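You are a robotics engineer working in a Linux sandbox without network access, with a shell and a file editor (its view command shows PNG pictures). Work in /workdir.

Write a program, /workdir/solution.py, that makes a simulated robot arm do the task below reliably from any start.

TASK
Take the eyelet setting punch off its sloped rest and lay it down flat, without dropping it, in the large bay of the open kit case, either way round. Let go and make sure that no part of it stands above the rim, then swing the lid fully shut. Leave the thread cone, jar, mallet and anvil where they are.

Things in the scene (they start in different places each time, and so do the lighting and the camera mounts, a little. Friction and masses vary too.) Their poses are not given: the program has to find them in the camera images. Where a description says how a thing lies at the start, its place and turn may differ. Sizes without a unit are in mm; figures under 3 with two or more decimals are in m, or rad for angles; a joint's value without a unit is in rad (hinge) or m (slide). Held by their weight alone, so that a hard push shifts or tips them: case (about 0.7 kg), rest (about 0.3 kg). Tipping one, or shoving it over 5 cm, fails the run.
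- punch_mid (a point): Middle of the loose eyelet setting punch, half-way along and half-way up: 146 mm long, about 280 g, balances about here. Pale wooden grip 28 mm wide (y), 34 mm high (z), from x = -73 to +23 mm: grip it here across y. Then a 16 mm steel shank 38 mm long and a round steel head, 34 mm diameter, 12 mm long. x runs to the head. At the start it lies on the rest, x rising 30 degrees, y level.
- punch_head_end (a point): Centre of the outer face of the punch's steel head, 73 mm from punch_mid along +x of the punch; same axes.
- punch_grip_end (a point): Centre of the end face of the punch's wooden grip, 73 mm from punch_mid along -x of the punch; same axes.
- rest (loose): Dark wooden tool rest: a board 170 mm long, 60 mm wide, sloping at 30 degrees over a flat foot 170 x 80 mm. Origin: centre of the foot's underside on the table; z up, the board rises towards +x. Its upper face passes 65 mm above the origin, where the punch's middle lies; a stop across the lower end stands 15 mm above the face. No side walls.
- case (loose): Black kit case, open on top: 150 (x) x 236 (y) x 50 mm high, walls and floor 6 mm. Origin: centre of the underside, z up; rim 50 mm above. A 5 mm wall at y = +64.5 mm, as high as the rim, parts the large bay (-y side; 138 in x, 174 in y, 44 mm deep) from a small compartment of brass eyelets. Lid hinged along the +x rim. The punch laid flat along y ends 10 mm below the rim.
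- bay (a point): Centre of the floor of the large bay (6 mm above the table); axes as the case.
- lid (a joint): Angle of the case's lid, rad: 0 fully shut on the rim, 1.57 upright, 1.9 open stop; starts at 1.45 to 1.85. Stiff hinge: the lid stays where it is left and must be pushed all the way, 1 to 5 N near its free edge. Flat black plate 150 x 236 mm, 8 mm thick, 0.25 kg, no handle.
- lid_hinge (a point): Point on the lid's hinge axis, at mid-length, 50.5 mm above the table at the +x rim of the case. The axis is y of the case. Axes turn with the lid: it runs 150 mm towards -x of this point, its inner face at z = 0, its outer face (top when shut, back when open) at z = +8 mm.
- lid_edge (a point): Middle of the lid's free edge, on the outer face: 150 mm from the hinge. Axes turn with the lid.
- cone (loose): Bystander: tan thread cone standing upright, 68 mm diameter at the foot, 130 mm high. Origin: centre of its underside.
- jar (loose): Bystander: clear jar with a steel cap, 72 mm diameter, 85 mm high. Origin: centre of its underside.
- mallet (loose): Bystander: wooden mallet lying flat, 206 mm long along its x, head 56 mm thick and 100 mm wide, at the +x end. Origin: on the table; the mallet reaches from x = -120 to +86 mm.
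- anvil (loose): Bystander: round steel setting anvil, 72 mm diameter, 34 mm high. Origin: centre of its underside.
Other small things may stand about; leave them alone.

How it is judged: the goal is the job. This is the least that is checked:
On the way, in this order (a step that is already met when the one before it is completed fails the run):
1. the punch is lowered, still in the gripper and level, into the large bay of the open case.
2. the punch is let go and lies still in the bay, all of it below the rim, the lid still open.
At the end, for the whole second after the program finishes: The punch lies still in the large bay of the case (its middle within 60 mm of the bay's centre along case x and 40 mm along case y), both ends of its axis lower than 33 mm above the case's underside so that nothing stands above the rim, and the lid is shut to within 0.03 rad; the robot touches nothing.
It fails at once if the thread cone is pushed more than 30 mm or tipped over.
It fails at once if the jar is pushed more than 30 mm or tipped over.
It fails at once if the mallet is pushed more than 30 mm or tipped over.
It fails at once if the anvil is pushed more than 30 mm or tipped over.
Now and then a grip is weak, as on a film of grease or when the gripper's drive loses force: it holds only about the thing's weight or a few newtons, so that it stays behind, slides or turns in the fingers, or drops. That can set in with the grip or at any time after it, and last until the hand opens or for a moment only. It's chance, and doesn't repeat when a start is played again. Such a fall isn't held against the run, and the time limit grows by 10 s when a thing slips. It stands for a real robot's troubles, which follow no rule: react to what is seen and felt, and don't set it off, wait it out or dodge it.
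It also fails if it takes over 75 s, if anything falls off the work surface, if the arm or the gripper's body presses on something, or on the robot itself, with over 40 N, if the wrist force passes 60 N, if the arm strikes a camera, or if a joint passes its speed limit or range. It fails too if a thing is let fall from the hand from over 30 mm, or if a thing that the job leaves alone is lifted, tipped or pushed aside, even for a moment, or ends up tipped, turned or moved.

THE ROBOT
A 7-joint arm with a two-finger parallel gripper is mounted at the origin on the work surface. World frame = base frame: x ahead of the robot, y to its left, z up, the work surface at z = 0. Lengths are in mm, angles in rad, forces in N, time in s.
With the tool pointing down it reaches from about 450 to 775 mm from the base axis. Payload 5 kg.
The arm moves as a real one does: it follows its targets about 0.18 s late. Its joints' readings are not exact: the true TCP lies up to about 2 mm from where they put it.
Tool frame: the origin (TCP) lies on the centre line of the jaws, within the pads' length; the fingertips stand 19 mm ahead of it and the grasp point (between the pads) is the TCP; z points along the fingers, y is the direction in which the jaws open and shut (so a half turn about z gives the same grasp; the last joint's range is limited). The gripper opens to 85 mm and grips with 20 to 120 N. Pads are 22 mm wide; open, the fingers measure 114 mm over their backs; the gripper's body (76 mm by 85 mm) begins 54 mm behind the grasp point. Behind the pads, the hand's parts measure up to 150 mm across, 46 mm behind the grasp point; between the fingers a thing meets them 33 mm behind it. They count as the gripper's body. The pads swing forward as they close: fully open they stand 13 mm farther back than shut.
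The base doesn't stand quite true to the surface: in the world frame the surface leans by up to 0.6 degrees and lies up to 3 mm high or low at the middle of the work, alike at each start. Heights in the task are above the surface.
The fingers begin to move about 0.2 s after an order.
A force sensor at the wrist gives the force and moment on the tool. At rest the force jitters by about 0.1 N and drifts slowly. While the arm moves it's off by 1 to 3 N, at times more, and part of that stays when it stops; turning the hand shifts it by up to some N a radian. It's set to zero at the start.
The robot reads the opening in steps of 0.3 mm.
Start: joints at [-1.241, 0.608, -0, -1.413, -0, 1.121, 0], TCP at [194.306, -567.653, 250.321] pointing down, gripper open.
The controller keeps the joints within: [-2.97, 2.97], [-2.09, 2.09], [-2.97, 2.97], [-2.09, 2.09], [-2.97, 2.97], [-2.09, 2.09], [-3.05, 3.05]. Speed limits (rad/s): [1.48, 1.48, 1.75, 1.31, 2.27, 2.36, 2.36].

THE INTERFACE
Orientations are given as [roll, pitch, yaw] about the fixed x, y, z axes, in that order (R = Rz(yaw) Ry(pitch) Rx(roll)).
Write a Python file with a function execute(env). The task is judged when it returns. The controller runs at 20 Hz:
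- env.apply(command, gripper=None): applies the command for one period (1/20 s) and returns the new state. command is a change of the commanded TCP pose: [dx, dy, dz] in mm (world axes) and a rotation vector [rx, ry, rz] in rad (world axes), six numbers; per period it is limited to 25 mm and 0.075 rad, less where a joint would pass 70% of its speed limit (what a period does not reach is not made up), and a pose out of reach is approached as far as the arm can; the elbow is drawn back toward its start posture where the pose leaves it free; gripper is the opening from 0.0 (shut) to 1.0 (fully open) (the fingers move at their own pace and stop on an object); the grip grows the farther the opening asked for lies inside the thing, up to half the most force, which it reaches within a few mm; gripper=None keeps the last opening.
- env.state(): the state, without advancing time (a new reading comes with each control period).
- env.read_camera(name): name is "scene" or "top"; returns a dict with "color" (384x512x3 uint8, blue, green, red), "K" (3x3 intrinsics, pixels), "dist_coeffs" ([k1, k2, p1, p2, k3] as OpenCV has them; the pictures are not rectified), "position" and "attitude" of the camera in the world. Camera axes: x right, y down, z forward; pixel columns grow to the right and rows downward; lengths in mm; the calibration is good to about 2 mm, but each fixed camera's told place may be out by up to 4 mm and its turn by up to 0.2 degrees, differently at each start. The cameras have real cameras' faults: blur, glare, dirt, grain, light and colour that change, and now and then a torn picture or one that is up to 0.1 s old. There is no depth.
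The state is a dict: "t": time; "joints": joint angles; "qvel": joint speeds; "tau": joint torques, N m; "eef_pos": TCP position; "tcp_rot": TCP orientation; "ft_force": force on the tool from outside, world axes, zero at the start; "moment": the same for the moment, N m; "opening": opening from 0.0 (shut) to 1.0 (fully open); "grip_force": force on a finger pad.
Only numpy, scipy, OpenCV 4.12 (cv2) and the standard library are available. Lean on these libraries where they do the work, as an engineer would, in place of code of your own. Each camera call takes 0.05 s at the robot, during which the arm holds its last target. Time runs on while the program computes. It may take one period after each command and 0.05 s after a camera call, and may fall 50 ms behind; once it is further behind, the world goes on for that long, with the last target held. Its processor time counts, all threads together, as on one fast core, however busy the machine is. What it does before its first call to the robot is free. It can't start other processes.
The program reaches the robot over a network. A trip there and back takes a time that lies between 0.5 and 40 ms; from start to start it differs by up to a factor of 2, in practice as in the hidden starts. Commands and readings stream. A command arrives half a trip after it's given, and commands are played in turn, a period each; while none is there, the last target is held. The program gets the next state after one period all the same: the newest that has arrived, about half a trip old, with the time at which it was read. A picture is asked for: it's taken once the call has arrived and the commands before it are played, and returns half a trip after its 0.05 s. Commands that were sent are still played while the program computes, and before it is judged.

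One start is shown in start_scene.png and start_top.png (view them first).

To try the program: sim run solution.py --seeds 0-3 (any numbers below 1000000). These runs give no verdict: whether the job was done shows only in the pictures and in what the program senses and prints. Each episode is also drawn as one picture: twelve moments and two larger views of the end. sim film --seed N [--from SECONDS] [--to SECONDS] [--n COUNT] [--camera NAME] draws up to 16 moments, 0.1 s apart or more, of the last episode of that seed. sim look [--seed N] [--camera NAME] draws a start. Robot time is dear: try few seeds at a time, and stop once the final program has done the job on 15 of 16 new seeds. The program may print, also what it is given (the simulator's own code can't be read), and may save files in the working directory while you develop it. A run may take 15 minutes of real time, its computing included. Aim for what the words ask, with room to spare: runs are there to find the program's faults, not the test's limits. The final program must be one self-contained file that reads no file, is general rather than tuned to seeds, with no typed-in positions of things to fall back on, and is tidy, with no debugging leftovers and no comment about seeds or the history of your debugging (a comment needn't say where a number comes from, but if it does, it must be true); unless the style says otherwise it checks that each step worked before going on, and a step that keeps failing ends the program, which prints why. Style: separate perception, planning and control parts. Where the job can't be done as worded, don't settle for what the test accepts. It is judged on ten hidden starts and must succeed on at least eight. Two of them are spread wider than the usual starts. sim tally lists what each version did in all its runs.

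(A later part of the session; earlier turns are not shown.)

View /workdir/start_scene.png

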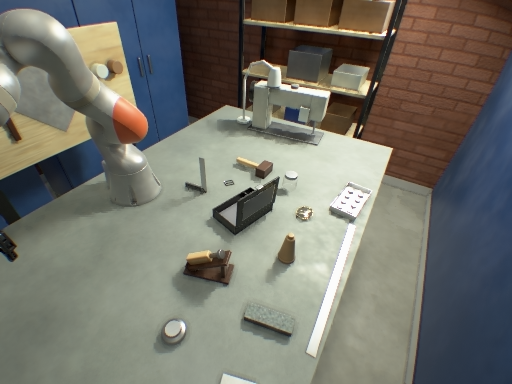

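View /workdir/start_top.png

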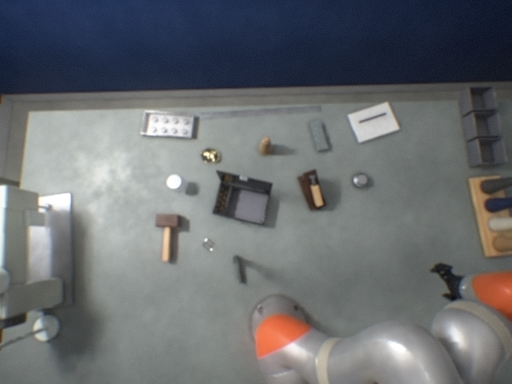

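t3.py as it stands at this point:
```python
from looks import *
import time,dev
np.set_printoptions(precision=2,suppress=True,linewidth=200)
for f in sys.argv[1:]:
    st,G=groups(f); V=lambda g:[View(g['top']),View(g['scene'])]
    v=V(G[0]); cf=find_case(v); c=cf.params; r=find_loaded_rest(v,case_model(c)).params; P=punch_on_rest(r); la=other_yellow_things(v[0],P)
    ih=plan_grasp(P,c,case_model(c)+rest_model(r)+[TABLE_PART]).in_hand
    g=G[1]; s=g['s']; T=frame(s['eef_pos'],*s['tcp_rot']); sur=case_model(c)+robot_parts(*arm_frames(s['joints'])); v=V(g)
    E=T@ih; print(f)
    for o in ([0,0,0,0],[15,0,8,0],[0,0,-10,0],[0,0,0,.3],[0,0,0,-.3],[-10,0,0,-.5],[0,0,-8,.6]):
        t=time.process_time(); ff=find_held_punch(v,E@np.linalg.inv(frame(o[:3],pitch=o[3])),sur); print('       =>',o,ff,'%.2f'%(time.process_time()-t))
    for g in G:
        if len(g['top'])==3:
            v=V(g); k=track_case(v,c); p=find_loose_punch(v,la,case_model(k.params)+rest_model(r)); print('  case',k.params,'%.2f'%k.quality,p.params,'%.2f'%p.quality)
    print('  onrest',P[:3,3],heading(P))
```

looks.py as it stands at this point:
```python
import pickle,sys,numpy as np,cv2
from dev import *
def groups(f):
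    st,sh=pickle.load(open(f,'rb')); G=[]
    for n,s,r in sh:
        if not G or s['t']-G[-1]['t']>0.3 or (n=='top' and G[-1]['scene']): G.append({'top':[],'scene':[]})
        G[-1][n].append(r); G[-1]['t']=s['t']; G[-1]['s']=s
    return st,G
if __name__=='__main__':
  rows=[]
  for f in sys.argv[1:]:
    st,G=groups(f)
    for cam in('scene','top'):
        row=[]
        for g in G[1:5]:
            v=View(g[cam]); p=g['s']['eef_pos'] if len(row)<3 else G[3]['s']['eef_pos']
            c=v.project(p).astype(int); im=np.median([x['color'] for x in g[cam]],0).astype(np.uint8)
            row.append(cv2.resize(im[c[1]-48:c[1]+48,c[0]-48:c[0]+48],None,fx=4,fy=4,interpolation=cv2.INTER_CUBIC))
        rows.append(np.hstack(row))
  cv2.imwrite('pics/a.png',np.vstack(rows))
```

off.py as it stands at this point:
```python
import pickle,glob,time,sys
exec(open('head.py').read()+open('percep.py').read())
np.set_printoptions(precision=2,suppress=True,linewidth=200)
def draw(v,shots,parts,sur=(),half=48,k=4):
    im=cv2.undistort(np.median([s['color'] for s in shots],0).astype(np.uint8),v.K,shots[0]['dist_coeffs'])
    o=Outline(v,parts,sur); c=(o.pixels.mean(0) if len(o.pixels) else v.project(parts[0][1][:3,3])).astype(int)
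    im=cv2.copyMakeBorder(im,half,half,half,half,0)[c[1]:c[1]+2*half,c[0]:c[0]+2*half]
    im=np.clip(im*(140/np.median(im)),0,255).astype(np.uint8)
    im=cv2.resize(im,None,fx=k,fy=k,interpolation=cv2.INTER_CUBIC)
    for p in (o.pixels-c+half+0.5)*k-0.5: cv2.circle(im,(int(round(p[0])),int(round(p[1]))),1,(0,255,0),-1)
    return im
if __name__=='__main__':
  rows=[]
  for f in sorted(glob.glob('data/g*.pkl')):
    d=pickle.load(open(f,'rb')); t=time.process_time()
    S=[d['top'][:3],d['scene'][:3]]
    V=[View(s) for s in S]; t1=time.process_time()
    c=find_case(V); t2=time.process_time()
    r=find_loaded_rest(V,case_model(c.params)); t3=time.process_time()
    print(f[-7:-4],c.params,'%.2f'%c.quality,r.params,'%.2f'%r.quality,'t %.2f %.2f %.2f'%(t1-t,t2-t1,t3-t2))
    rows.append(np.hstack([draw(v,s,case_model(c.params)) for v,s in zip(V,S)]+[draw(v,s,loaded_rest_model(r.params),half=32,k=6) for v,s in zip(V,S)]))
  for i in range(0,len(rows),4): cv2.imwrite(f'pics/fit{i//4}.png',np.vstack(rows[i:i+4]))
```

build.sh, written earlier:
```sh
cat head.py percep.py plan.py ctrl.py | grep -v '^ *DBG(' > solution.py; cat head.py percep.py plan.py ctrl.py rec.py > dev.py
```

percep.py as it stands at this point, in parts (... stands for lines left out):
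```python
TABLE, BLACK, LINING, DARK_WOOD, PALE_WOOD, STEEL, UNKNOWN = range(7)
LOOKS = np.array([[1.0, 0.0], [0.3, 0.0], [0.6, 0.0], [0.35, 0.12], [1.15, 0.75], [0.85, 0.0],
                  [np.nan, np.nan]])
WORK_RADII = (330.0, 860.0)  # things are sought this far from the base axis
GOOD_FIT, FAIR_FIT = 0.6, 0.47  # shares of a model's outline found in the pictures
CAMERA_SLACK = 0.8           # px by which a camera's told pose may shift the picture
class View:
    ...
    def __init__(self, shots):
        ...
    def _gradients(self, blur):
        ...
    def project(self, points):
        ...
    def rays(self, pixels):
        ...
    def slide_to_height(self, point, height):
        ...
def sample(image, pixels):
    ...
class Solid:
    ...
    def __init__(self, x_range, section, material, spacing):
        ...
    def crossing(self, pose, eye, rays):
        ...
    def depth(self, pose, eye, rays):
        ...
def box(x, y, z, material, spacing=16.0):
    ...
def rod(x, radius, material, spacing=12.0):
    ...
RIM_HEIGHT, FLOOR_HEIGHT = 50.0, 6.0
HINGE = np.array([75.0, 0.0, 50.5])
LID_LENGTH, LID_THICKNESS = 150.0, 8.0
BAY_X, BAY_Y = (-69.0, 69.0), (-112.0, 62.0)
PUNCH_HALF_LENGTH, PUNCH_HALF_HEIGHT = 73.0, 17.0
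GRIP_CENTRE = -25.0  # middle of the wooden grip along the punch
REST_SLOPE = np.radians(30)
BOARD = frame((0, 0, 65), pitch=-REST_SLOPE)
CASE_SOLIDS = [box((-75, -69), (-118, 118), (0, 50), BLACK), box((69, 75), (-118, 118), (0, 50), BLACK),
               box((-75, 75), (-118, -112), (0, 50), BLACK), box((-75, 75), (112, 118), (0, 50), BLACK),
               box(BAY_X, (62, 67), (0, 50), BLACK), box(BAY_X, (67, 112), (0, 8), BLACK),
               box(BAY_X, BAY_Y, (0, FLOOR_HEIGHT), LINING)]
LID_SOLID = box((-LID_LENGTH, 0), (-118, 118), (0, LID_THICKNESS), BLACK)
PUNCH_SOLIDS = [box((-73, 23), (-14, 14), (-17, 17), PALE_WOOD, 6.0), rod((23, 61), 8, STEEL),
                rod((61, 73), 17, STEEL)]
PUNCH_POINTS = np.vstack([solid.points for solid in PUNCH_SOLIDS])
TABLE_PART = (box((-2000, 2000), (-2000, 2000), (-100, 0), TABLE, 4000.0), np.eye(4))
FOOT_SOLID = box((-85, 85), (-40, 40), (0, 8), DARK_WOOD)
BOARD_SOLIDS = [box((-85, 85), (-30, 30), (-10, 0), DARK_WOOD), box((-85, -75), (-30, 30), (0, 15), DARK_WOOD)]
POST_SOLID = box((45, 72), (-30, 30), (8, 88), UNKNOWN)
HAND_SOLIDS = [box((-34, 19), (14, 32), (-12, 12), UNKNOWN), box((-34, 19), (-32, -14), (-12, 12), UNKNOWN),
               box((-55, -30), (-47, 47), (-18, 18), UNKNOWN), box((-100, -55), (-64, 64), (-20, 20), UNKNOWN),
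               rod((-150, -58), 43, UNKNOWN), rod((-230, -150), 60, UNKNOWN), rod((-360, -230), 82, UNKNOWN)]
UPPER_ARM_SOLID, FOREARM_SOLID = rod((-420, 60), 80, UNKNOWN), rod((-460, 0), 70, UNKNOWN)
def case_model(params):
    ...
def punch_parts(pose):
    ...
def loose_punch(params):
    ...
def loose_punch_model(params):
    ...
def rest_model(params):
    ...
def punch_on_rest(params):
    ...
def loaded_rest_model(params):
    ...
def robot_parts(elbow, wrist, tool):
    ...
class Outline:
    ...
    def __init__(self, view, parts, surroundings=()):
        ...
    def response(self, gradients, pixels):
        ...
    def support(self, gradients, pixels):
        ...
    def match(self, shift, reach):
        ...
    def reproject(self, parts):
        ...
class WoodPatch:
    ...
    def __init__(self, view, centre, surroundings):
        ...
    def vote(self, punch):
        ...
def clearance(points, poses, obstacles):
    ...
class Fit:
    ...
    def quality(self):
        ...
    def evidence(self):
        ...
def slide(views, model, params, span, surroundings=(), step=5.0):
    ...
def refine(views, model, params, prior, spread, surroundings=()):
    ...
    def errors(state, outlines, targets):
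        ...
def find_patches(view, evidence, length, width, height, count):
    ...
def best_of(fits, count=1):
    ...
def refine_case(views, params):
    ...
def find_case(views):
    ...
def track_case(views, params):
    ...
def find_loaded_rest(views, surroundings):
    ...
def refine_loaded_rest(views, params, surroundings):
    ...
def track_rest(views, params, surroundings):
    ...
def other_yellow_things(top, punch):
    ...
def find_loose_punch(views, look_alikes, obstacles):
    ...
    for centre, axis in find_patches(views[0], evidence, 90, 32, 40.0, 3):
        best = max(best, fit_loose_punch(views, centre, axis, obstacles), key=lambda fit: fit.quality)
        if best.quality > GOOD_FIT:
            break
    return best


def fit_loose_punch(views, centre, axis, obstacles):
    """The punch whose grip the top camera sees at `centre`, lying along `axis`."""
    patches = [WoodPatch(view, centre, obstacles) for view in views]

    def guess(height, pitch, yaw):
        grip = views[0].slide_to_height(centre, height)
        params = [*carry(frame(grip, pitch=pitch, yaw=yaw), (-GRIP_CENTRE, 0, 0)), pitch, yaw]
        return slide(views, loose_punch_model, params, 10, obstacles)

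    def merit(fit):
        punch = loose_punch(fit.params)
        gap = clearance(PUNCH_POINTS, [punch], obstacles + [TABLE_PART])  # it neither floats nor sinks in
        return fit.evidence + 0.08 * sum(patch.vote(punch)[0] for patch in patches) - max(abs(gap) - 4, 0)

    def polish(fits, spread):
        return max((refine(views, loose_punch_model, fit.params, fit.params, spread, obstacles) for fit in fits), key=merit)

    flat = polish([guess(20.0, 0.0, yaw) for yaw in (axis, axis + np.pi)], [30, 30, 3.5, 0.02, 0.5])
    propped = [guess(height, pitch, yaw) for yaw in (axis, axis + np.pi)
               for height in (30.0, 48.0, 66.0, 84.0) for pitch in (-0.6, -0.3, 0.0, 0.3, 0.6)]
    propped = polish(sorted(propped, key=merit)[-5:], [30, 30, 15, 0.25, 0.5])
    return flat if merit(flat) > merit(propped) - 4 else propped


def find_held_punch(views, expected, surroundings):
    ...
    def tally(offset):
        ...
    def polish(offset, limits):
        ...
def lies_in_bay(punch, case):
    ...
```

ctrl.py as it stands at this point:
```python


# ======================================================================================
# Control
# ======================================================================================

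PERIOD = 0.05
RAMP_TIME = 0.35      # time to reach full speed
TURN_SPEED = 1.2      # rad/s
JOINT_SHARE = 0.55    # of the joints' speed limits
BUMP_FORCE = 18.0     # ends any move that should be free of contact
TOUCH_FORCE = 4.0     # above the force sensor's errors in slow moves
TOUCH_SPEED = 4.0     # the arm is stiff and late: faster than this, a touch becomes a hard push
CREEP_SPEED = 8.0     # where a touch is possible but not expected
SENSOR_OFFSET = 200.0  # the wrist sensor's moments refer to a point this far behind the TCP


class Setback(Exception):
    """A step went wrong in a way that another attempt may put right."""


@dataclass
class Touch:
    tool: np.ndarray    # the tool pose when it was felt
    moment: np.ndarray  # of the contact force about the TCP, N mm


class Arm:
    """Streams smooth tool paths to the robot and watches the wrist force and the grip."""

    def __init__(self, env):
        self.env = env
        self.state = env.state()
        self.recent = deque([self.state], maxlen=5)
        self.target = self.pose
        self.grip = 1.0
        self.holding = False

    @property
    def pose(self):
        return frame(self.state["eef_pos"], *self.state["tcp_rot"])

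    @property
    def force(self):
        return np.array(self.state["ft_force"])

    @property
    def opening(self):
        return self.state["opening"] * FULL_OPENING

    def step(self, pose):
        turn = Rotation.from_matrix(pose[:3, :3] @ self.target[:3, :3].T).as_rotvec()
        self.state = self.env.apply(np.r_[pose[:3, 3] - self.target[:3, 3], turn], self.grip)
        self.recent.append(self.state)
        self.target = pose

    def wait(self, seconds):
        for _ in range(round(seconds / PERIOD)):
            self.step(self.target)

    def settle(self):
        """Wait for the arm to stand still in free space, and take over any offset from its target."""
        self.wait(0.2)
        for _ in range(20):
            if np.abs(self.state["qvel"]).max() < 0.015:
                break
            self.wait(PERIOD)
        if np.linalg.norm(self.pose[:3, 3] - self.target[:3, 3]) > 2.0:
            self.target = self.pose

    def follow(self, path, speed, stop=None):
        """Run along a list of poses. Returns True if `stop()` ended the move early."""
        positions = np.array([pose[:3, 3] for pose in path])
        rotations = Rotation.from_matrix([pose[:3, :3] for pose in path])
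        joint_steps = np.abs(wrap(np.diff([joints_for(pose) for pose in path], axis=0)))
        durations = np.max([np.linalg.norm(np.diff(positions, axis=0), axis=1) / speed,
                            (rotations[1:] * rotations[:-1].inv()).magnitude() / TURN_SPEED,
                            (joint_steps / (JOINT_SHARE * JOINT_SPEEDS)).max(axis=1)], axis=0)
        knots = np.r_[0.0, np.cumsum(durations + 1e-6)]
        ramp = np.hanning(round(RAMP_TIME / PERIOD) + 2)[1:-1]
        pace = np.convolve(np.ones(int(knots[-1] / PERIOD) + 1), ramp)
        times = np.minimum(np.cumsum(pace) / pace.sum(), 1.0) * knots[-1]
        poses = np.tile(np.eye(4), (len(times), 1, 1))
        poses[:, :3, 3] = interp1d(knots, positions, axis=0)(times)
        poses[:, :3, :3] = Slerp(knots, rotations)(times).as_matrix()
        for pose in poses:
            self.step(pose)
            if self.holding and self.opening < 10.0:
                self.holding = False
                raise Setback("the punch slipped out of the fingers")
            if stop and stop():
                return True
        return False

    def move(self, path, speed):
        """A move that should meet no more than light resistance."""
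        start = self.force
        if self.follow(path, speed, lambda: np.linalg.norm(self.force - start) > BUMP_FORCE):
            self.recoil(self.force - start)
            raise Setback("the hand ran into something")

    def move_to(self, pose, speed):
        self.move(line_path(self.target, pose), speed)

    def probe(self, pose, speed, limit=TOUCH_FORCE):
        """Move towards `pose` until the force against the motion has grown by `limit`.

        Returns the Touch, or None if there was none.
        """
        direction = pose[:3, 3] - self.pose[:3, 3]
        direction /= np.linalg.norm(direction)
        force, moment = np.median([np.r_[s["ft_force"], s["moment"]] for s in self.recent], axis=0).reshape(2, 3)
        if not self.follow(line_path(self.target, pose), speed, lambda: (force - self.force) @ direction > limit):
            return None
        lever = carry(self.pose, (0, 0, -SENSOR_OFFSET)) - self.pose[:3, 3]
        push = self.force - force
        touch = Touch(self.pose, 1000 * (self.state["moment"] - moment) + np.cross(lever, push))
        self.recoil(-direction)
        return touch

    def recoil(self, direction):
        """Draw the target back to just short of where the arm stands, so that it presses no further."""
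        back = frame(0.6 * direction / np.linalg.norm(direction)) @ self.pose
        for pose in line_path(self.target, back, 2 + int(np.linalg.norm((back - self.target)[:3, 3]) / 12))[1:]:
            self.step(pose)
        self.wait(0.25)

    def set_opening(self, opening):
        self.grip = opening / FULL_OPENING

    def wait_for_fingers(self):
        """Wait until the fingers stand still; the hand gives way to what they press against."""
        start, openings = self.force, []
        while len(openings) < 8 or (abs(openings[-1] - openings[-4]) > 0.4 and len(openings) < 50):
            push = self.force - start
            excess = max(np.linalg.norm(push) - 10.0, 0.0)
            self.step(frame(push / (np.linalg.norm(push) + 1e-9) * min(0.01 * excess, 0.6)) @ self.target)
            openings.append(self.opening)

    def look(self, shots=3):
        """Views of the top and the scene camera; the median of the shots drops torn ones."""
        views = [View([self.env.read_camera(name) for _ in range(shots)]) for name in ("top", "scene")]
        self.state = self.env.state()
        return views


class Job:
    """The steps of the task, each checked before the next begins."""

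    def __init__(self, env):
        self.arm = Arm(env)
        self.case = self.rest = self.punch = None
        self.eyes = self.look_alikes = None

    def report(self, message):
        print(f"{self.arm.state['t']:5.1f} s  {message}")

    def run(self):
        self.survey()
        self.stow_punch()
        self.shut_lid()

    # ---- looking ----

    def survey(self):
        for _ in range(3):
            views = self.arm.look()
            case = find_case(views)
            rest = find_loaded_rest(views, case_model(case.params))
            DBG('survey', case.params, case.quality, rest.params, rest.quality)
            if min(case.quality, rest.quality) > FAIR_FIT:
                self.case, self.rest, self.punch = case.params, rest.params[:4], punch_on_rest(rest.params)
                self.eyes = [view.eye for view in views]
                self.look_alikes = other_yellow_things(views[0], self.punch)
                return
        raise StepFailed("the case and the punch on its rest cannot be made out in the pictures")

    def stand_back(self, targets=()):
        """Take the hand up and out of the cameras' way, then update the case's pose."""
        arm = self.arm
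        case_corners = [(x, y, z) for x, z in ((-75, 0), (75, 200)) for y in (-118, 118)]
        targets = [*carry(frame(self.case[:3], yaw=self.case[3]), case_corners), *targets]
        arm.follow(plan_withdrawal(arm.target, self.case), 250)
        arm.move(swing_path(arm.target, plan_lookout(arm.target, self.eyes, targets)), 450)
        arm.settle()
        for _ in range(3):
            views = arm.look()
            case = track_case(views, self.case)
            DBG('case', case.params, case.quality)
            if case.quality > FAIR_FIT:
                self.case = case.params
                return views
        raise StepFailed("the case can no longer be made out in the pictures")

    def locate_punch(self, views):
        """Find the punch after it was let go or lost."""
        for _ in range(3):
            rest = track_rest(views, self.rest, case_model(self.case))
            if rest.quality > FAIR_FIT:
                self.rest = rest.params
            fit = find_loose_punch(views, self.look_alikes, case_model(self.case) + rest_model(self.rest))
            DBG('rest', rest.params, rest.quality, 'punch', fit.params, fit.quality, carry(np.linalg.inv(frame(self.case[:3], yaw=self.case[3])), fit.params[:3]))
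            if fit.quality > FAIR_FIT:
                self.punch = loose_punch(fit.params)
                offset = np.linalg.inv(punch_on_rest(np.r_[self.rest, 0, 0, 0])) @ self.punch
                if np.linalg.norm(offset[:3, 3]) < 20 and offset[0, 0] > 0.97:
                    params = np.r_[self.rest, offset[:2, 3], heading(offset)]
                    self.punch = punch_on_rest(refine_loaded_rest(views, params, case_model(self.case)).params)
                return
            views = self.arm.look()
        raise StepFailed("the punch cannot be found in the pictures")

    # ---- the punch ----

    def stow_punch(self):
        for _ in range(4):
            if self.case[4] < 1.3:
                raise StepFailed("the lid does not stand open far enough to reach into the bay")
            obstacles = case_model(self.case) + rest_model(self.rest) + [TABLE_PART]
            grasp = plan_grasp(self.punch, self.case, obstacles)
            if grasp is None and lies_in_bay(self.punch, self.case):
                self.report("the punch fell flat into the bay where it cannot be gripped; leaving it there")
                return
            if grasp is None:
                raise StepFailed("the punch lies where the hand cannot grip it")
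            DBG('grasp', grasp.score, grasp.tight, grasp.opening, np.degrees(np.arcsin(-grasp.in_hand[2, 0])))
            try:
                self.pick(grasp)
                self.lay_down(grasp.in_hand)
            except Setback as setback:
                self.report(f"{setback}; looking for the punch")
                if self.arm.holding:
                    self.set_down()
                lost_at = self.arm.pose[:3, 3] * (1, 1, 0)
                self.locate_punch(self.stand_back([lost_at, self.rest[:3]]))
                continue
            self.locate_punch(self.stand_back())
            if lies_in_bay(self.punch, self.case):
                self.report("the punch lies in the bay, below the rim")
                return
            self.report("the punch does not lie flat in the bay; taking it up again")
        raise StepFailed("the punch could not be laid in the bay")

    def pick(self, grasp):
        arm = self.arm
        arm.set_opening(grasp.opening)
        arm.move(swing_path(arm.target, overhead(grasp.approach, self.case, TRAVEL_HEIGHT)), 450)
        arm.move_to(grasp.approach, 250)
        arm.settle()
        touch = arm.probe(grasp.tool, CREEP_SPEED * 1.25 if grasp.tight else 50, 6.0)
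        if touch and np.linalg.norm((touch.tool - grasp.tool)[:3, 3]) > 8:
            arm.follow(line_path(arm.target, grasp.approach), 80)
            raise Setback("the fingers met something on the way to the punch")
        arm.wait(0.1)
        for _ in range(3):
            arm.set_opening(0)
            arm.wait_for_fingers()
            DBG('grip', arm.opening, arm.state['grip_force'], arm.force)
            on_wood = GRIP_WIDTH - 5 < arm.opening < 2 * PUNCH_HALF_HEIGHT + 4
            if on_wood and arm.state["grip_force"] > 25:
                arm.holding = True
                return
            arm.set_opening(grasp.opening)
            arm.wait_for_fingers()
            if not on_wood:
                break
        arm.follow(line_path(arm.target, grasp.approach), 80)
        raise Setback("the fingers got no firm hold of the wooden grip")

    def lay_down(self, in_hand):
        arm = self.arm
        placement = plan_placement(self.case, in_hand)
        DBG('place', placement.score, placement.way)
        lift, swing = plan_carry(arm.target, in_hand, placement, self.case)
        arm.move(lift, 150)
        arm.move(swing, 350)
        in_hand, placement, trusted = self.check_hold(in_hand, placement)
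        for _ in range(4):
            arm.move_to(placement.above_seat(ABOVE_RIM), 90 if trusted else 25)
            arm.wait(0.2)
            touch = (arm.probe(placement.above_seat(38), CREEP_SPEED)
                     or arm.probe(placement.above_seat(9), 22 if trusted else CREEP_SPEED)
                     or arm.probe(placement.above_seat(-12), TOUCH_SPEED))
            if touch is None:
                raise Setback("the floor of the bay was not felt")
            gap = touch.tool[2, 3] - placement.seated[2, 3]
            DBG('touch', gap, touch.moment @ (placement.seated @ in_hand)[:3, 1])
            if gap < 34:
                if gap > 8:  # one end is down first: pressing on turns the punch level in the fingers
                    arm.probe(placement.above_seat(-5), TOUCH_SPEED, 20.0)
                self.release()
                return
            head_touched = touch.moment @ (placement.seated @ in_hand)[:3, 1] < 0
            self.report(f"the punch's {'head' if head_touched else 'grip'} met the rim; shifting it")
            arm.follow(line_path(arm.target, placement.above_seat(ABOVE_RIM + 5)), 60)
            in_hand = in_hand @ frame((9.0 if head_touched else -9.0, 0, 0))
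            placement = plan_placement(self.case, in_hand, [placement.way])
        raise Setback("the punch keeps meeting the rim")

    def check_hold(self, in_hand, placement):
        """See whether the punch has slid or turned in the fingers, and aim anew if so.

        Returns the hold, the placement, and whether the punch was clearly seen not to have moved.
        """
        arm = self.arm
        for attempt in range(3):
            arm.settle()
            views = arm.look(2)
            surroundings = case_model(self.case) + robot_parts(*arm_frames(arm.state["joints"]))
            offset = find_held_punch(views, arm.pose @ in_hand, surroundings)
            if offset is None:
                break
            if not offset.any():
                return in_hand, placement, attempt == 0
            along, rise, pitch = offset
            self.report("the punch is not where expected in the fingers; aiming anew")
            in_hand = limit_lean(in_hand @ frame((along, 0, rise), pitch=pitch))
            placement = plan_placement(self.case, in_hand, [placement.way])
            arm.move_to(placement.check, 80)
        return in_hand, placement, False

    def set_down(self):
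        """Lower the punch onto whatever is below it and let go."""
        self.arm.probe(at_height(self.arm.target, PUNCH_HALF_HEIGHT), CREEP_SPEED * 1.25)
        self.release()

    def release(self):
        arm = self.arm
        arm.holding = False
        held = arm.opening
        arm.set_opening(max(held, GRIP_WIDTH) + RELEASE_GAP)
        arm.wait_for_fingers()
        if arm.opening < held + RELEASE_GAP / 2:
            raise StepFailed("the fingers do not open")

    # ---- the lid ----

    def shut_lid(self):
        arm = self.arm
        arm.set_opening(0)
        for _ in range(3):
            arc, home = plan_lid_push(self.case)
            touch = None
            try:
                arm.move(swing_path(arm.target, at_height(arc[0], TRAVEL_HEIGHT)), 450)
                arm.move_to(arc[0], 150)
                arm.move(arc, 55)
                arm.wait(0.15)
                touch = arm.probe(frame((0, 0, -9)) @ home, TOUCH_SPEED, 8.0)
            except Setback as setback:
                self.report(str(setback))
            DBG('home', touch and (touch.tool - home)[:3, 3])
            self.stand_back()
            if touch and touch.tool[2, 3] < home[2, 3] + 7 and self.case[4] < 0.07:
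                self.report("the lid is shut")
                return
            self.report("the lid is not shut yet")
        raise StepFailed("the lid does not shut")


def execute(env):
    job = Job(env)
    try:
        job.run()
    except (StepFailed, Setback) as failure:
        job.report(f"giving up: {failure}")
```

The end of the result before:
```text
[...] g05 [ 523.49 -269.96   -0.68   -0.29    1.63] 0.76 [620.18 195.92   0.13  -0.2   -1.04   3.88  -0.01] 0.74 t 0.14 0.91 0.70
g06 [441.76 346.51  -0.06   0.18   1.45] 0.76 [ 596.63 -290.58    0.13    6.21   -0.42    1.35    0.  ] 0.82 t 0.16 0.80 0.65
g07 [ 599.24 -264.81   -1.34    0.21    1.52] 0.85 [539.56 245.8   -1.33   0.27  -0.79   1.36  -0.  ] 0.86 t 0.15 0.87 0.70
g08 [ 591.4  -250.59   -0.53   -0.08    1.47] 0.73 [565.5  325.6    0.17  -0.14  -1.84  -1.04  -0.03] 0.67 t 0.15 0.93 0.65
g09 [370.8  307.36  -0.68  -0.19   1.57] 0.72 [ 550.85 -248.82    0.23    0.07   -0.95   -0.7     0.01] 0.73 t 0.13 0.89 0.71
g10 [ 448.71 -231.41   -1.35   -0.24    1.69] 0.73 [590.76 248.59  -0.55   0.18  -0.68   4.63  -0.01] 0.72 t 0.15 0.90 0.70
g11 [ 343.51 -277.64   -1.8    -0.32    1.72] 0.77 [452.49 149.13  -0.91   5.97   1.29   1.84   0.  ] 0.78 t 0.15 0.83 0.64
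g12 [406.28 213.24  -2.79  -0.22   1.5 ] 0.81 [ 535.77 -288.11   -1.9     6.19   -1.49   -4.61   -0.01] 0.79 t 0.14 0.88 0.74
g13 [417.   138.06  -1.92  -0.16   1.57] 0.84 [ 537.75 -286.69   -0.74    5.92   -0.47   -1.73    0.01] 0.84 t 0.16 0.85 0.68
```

```bash
cd /workdir; python3 - <<'E'
s=open('percep.py').read()
s=s.replace('''        gap = clearance(PUNCH_POINTS, [punch], obstacles + [TABLE_PART])  # it neither floats nor sinks in
        return fit.evidence + 0.08 * sum(patch.vote(punch)[0] for patch in patches) - max(abs(gap) - 4, 0)
''','''        votes = sum(patch.vote(punch)[0] for patch in patches)
        return fit.evidence + 0.08 * votes - implausibility(punch, obstacles + [TABLE_PART])
''')
s=s.replace('''def fit_loose_punch(''','''def implausibility(punch, obstacles):
    """By how many mm a lying punch would cut into things, or lack support on a side of its middle."""
    axis = np.linspace((-62, 0, 0), (62, 0, 0), 32)
    cutting = max(5 - clearance(axis, [punch], obstacles), 0)
    zenith = punch[:3, 3] + (0, 0, 1e5)
    distances = np.linalg.norm(carry(punch, PUNCH_POINTS) - zenith, axis=1)
    rays = (carry(punch, PUNCH_POINTS) - zenith) / distances[:, None]
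    drops = np.min([solid.depth(pose, zenith, rays) for solid, pose in obstacles if solid is not LID_SOLID], axis=0) - distances
    floating = max(drops[PUNCH_POINTS[:, 0] < 10].min(), drops[PUNCH_POINTS[:, 0] > -10].min())
    return 2 * cutting + max(floating - 4, 0)


def fit_loose_punch(''')
open('percep.py','w').write(s)
s=open('ctrl.py').read()
s=s.replace("CREEP_SPEED = 8.0 ","CREEP_SPEED = 10.0").replace("CREEP_SPEED * 1.25","CREEP_SPEED")
s=s.replace("in_hand, placement, trusted = self.check_hold","in_hand, placement = self.check_hold")
s=s.replace('''            arm.move_to(placement.above_seat(ABOVE_RIM), 90 if trusted else 25)
            arm.wait(0.2)
            touch = (arm.probe(placement.above_seat(38), CREEP_SPEED)
                     or arm.probe(placement.above_seat(9), 22 if trusted else CREEP_SPEED)
''','''            touch = (arm.probe(placement.above_seat(ABOVE_RIM), 45, 6.0)
                     or arm.probe(placement.above_seat(8), CREEP_SPEED)
''')
a=s.index("    def check_hold"); b=s.index("    def set_down")
s=s[:a]+'''    def check_hold(self, in_hand, placement):
        """See whether the punch has slid or turned in the fingers, and aim anew if so."""
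        arm = self.arm
        for _ in range(2):
            arm.settle()
            views = arm.look(2)
            surroundings = case_model(self.case) + robot_parts(*arm_frames(arm.state["joints"])) + [TABLE_PART]
            offset = find_held_punch(views, arm.pose @ in_hand, surroundings)
            if offset is None or not offset.any():
                break
            self.report("the punch has moved in the fingers; aiming anew")
            in_hand = limit_lean(in_hand @ frame((offset[0], 0, offset[1]), pitch=offset[2]))
            placement = plan_placement(self.case, in_hand, [placement.way])
            arm.move_to(placement.check, 80)
            arm.wait(0.3)
        return in_hand, placement

'''+s[b:]
s=s.replace('''            arm.follow(line_path(arm.target, placement.above_seat(ABOVE_RIM + 5)), 60)
''','''            arm.follow(line_path(arm.target, frame((0, 0, 15)) @ arm.target), 60)
            arm.settle()
''')
open('ctrl.py','w').write(s)
E
cat > inject.py <<'E'

# development only: let go of the punch a set time after the first firm grip
DELAYS={3447:2.3,3466:2.4,3426:0.55,3718:3.3}
def _apply(s,c,g=None):
    key=int(s.shots[0][2]['position'][0]*10)
    if s.states:
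        st=s.states[-1][2]
        if not hasattr(s,'t0') and st['grip_force']>40: s.t0=st['t']+DELAYS.get(key,2.0)
        if hasattr(s,'t0') and s.t0<st['t']<s.t0+0.2 and g==0: g=0.4
    st=s.env.apply(c,g); s.states.append((np.array(c),g,st)); return st
_Rec.apply=_apply
E
sh build.sh; OMP_NUM_THREADS=1 python3 t3.py data/r_*.pkl | grep -v 'held\|=>'; mkdir -p old; cp data/r_* old/; cat dev.py inject.py > drop.py; sim run drop.py --seeds 0-3
```

```text
data/r_3426_777.pkl
  case [ 474.16 -194.44   -0.32   -0.27    1.64] 0.71 [591.48 266.56  74.68  -0.52   5.86] 0.78
  case [ 474.05 -194.18   -0.41   -0.28    1.64] 0.69 [ 452.57 -214.89   19.41    0.      4.52] 0.86
  case [ 474.67 -195.55    0.74   -0.29    0.  ] 0.89 [ 439.16 -700.94   20.05   -0.      1.43] 0.29
  onrest [595.84 263.62  79.54] -0.4726158213448839
data/r_3447_856.pkl
  case [ 522.87 -263.43   -0.34   -0.33    1.79] 0.75 [538.23 192.34  82.31  -0.53   0.06] 0.55
  case [ 522.92 -263.22   -0.42   -0.34    1.79] 0.71 [ 497.92 -278.05   21.34   -0.      4.48] 0.89
  case [ 522.88 -263.68    0.19   -0.34    0.01] 0.87 [ 364.98 -750.98   20.38   -0.      1.49] 0.25
  onrest [538.78 193.42  80.38] 0.06918504433939485
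data/r_3466_1054.pkl
  case [380.03 210.28  -1.91   0.31   1.57] 0.81 [ 551.96 -142.06   71.85   -0.54    0.35] 0.85
  case [379.95 210.5   -1.77   0.31   1.57] 0.75 [388.58 181.22  18.39   0.     1.91] 0.85
  case [379.92 210.49  -1.77   0.31   1.57] 0.75 [388.51 181.28  18.39   0.     1.91] 0.85
  case [379.73 210.39  -1.82   0.31   1.57] 0.75 [388.52 181.24  18.39   0.     1.91] 0.85
  case [379.98 210.67  -1.79   0.31   1.57] 0.75 [388.49 181.33  18.39   0.     1.91] 0.85
  onrest [ 552.47 -142.97   78.47] 0.3564856790164664
data/r_3718_743.pkl
  case [547.86 234.97  -1.75   0.06   1.63] 0.79 [ 501.58 -167.98   80.85   -0.6     5.93] 0.77
  case [547.85 235.03  -1.75   0.06   1.63] 0.76 [530.56 209.16  19.78  -0.     1.62] 0.75
  case [548.66 235.22  -0.1    0.06  -0.02] 0.77 [272.57 718.42  19.81   0.     2.37] 0.34
  onrest [ 506.02 -168.65   79.06] -0.3566058099291871
seed 0: ran (49.69 s, 1.37 s of it while the program computed)
  peaks (forces smoothed over 0.04 s; joint_speed as a share of its limit): {'wrist_N': 18.37, 'joint_speed': 0.55}
  printed:
        survey [ 522.96 -263.46   -0.34   -0.34    1.79] 0.75 [547.21 189.09   0.39   0.08   0.53   5.01  -0.01] 0.60
        grasp 0.98 False 70 15.00
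        grip 26.77 58.41 [-3.16 -1.62  8.29]
        place 1.04 -1.57
      9.9 s  the punch slipped out of the fingers; looking for the punch
        case [ 522.69 -263.39   -0.36   -0.33    1.79] 0.72
        rest [547.8  189.37   0.27   0.09] 0.75 punch [593.95 -52.75  19.54  -0.     5.28] 0.66 [ -1.86 222.36  19.9 ]
        grasp 0.98 False 70 15.00
        grip 26.77 59.25 [-0.69 -0.12  6.88]
        place 1.04 -1.57
        held [-2.64 -1.47  3.86 -0.05] [179.41 312.8 ] [-2.62 -2.19  3.41 -0.08] [179.42 309.5 ]
        touch 5.17 -219.98
        case [ 523.   -263.4    -0.41   -0.34    1.79] 0.71
        rest [547.66 189.31   0.21   0.09] 0.75 punch [ 496.03 -280.     21.72   -0.      4.38] 0.90 [-20.01 -24.54  22.13]
     34.9 s  the punch lies in the bay, below the rim
        home [ 0.53 -0.23  2.58]
        case [ 522.76 -263.65    0.21   -0.34    0.01] 0.88
     48.2 s  the lid is shut
    /workdir/data/r_3447_856.pkl
seed 1: ran (51.08 s, 2.14 s of it while the program computed)
  peaks (forces smoothed over 0.04 s; joint_speed as a share of its limit): {'wrist_N': 12.92, 'joint_speed': 0.53}
  printed:
        survey [380.06 210.26  -1.89   0.31   1.57] 0.81 [ 560.46 -143.29   -1.89    0.35    1.27    3.04    0.01] 0.84
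        grasp 0.94 False 70 25.00
        grip 27.04 58.70 [-1.28  0.37  9.06]
        place 1.01 1.57
      9.4 s  the punch slipped out of the fingers; looking for the punch
        case [380.01 210.63  -1.85   0.31   1.57] 0.76
        rest [ 560.86 -143.26   -1.76    0.35] 0.92 punch [391.22  12.69  16.78  -0.     3.34] 0.82 [ -50.15 -191.81   18.63]
        grasp 0.83 False 70 -30.00
        grip 32.66 58.80 [1.15 1.05 9.06]
        place 1.03 -1.57
        held [-2.64  1.93  4.83 -0.02] [ 70.04 112.  ] [-3.19  0.83  3.18 -0.48] [ 74.7  103.59]
        touch 0.22 -168.35
        case [380.1  210.67  -1.87   0.31   1.57] 0.75
        rest [ 560.9  -143.32   -1.71    0.35] 0.92 punch [377.89 184.97  18.18  -0.01   5.02] 0.77 [ -9.98 -23.79  20.05]
     36.3 s  the punch lies in the bay, below the rim
        home [ 0.48  0.14 -0.66]
        case [378.61 209.76  -1.31   0.31  -0.02] 0.73
     49.6 s  the lid is shut
    /workdir/data/r_3466_1054.pkl
seed 2: ran (47.89 s, 1.52 s of it while the program computed)
  peaks (forces smoothed over 0.04 s; joint_speed as a share of its limit): {'wrist_N': 17.06, 'joint_speed': 0.53}
  printed:
        survey [ 474.18 -194.83   -0.24   -0.27    1.64] 0.71 [602.48 256.78   0.07   5.84  -0.51   3.32  -0.02] 0.73
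        grasp 0.97 False 70 15.00
        grip 26.77 58.38 [-1.51  0.1   6.93]
        place 1.04 -1.57
      8.5 s  the punch slipped out of the fingers; looking for the punch
        case [ 474.02 -194.76   -0.22   -0.27    1.64] 0.73
        rest [597.59 230.86   0.46   6.03] 0.60 punch [597.8  269.28  76.97  -0.53   5.84] 0.79 [ -5.74 480.23  77.19]
        grasp 0.97 False 70 15.00
        grip 26.77 59.24 [-0.96  0.26  6.02]
        place 1.04 -1.57
        held [-1.11 -2.54  2.14  0.02] [206.27 297.9 ] [-0.84 -1.03 -0.16  0.13] [204.32 301.26]
        touch 3.82 -236.82
        case [ 474.29 -194.2    -0.37   -0.28    1.64] 0.69
        rest [603.55 255.65   0.41   5.85] 0.89 punch [ 452.54 -216.11   19.89    0.      4.53] 0.86 [-14.95 -27.01  20.26]
     33.7 s  the punch lies in the bay, below the rim
        home [ 0.51 -0.18  2.09]
        case [ 474.63 -195.64    0.76   -0.29    0.  ] 0.89
     46.5 s  the lid is shut
    /workdir/data/r_3426_777.pkl
seed 3: ran (28.7 s, 0.93 s of it while the program computed)
  peaks (forces smoothed over 0.04 s; joint_speed as a share of its limit): {'wrist_N': 16.01, 'joint_speed': 0.54}
  printed:
        survey [548.37 234.91  -1.43   0.06   1.62] 0.77 [ 514.72 -171.93   -0.2     5.93   -0.92    0.04   -0.  ] 0.79
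        grasp 0.97 False 70 20.00
        grip 27.04 58.45 [-1.5   0.76  8.48]
        place 1.04 1.57
     10.1 s  the punch slipped out of the fingers; looking for the punch
        case [544.78 236.17  -1.65   0.05   1.63] 0.78
        rest [ 515.33 -172.78    0.12    5.93] 0.88 punch [496.03 221.37  19.68  -0.     1.62] 0.89 [-49.38 -12.54  21.33]
     13.4 s  the punch fell flat into the bay where it cannot be gripped; leaving it there
        home [ 0.41  0.01 -0.42]
        case [545.92 236.53  -0.06   0.04  -0.02] 0.78
     27.3 s  the lid is shut
    /workdir/data/r_3718_743.pkl
seed 0 drawn, picture: /workdir/pics/film_24_0.png
seed 1 drawn, picture: /workdir/pics/film_24_1.png
seed 2 drawn, picture: /workdir/pics/film_24_2.png
seed 3 drawn, picture: /workdir/pics/film_24_3.png
4 run
```

View /workdir/pics/film_24_1.png

```bash
cd /workdir; cat > t4.py <<'E'
from looks import *
import off
np.set_printoptions(precision=2,suppress=True,linewidth=200)
rows=[]
for f in sys.argv[1:]:
    st,G=groups(f); V=lambda g:[View(g['top']),View(g['scene'])]
    v=V(G[0]); c=find_case(v).params; r=find_loaded_rest(v,case_model(c)).params; P=punch_on_rest(r); la=other_yellow_things(v[0],P)
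    G3=[g for g in G[1:] if len(g['top'])==3][:2]; row=[]
    for g in G3:
        v=V(g); k=track_case(v,c); ob=case_model(k.params)+rest_model(r); p=find_loose_punch(v,la,ob); print(f,p.params,p.quality)
        row+=[off.draw(vv,g[n],loose_punch_model(p.params),ob,half=32,k=6) for vv,n in zip(v,('top','scene'))]
    rows.append(np.hstack(row))
cv2.imwrite('pics/a.png',np.vstack(rows))
E
python3 t4.py data/r_*.pkl; mkdir -p drops; cp data/r_* drops/; sim tally
```

View /workdir/pics/a.png

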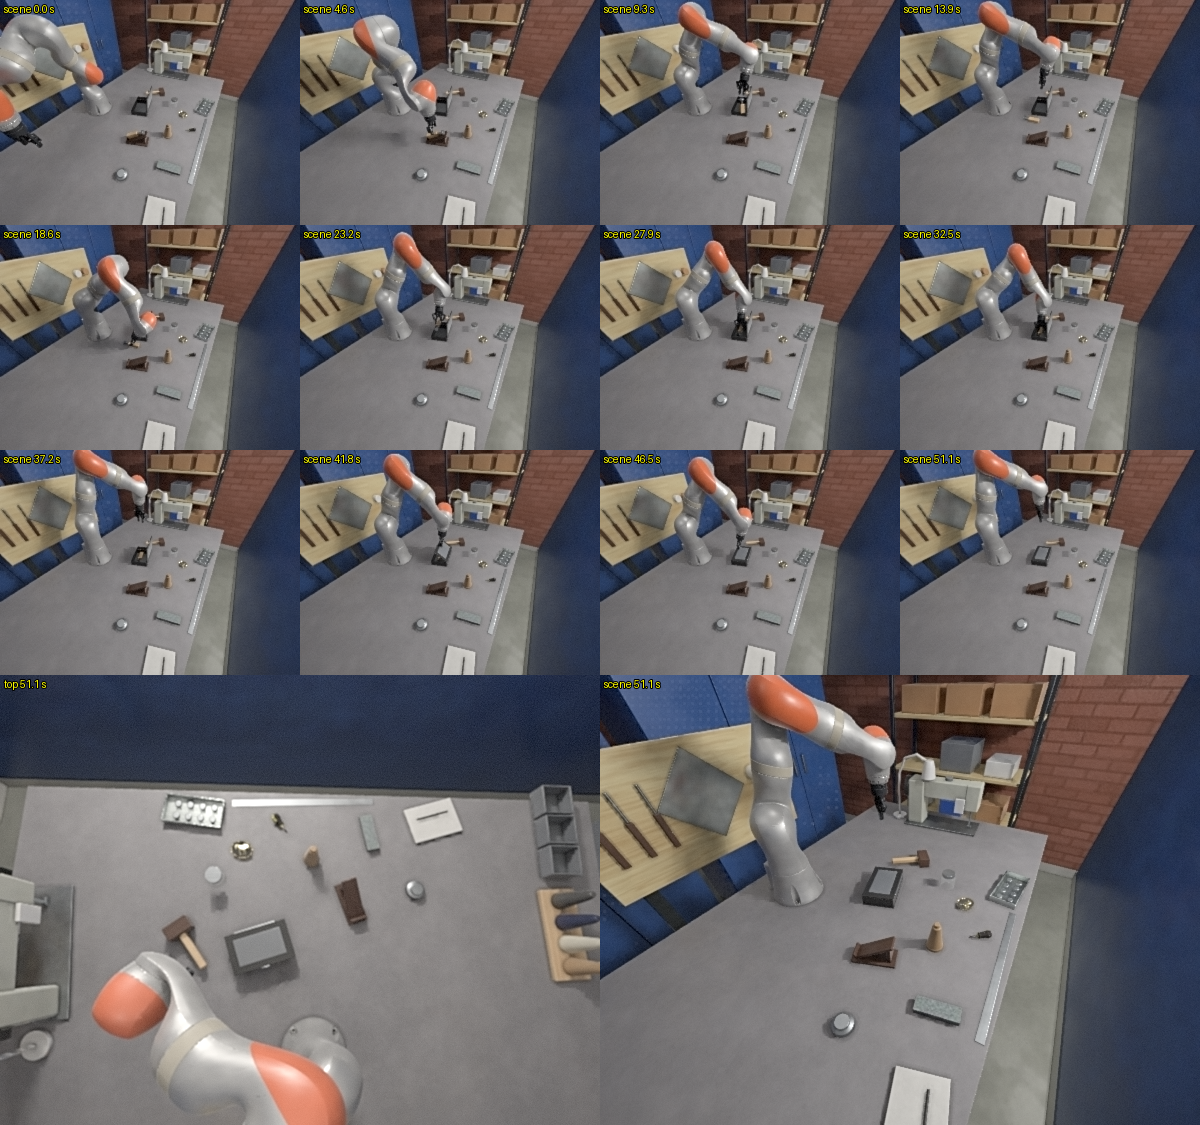

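```text
data/r_3426_777.pkl [603.1  267.97  82.05  -0.46   5.91] 0.7278924972506167
data/r_3426_777.pkl [ 447.8  -215.39   22.43    0.      4.54] 0.7580305917636413
data/r_3447_856.pkl [593.95 -52.75  19.54  -0.     5.28] 0.6583170634081941
data/r_3447_856.pkl [ 496.03 -280.     21.72   -0.      4.38] 0.9046539698835533
data/r_3466_1054.pkl [391.22  12.69  16.78  -0.     3.34] 0.8214869430554053
data/r_3466_1054.pkl [377.89 184.97  18.18  -0.01   5.02] 0.7725762502332919
data/r_3718_743.pkl [496.03 221.37  19.68  -0.     1.62] 0.8860002580214984
data/r_3718_743.pkl [272.86 718.68  19.77   0.     2.36] 0.34340171681247217
version 1, grab.py: 2 runs, on seeds 0-1; peak wrist force 0 N, highest fall 0 mm, largest shift of a thing to be left alone 0 mm
version 2, grab.py: 12 runs, on seeds 2-13; peak wrist force 0 N, highest fall 0 mm, largest shift of a thing to be left alone 0 mm
version 3, dev.py: 2 runs, on seeds 0-1; peak wrist force 64 N, highest fall 0 mm, largest shift of a thing to be left alone 1 mm
version 4, dev.py: 4 runs, on seeds 0-3; peak wrist force 19 N, highest fall 0 mm, largest shift of a thing to be left alone 1 mm
version 5, drop.py: 4 runs, on seeds 0-3; peak wrist force 18 N, highest fall 173 mm, largest shift of a thing to be left alone 1 mm
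The program as it stands hasn't run.
```

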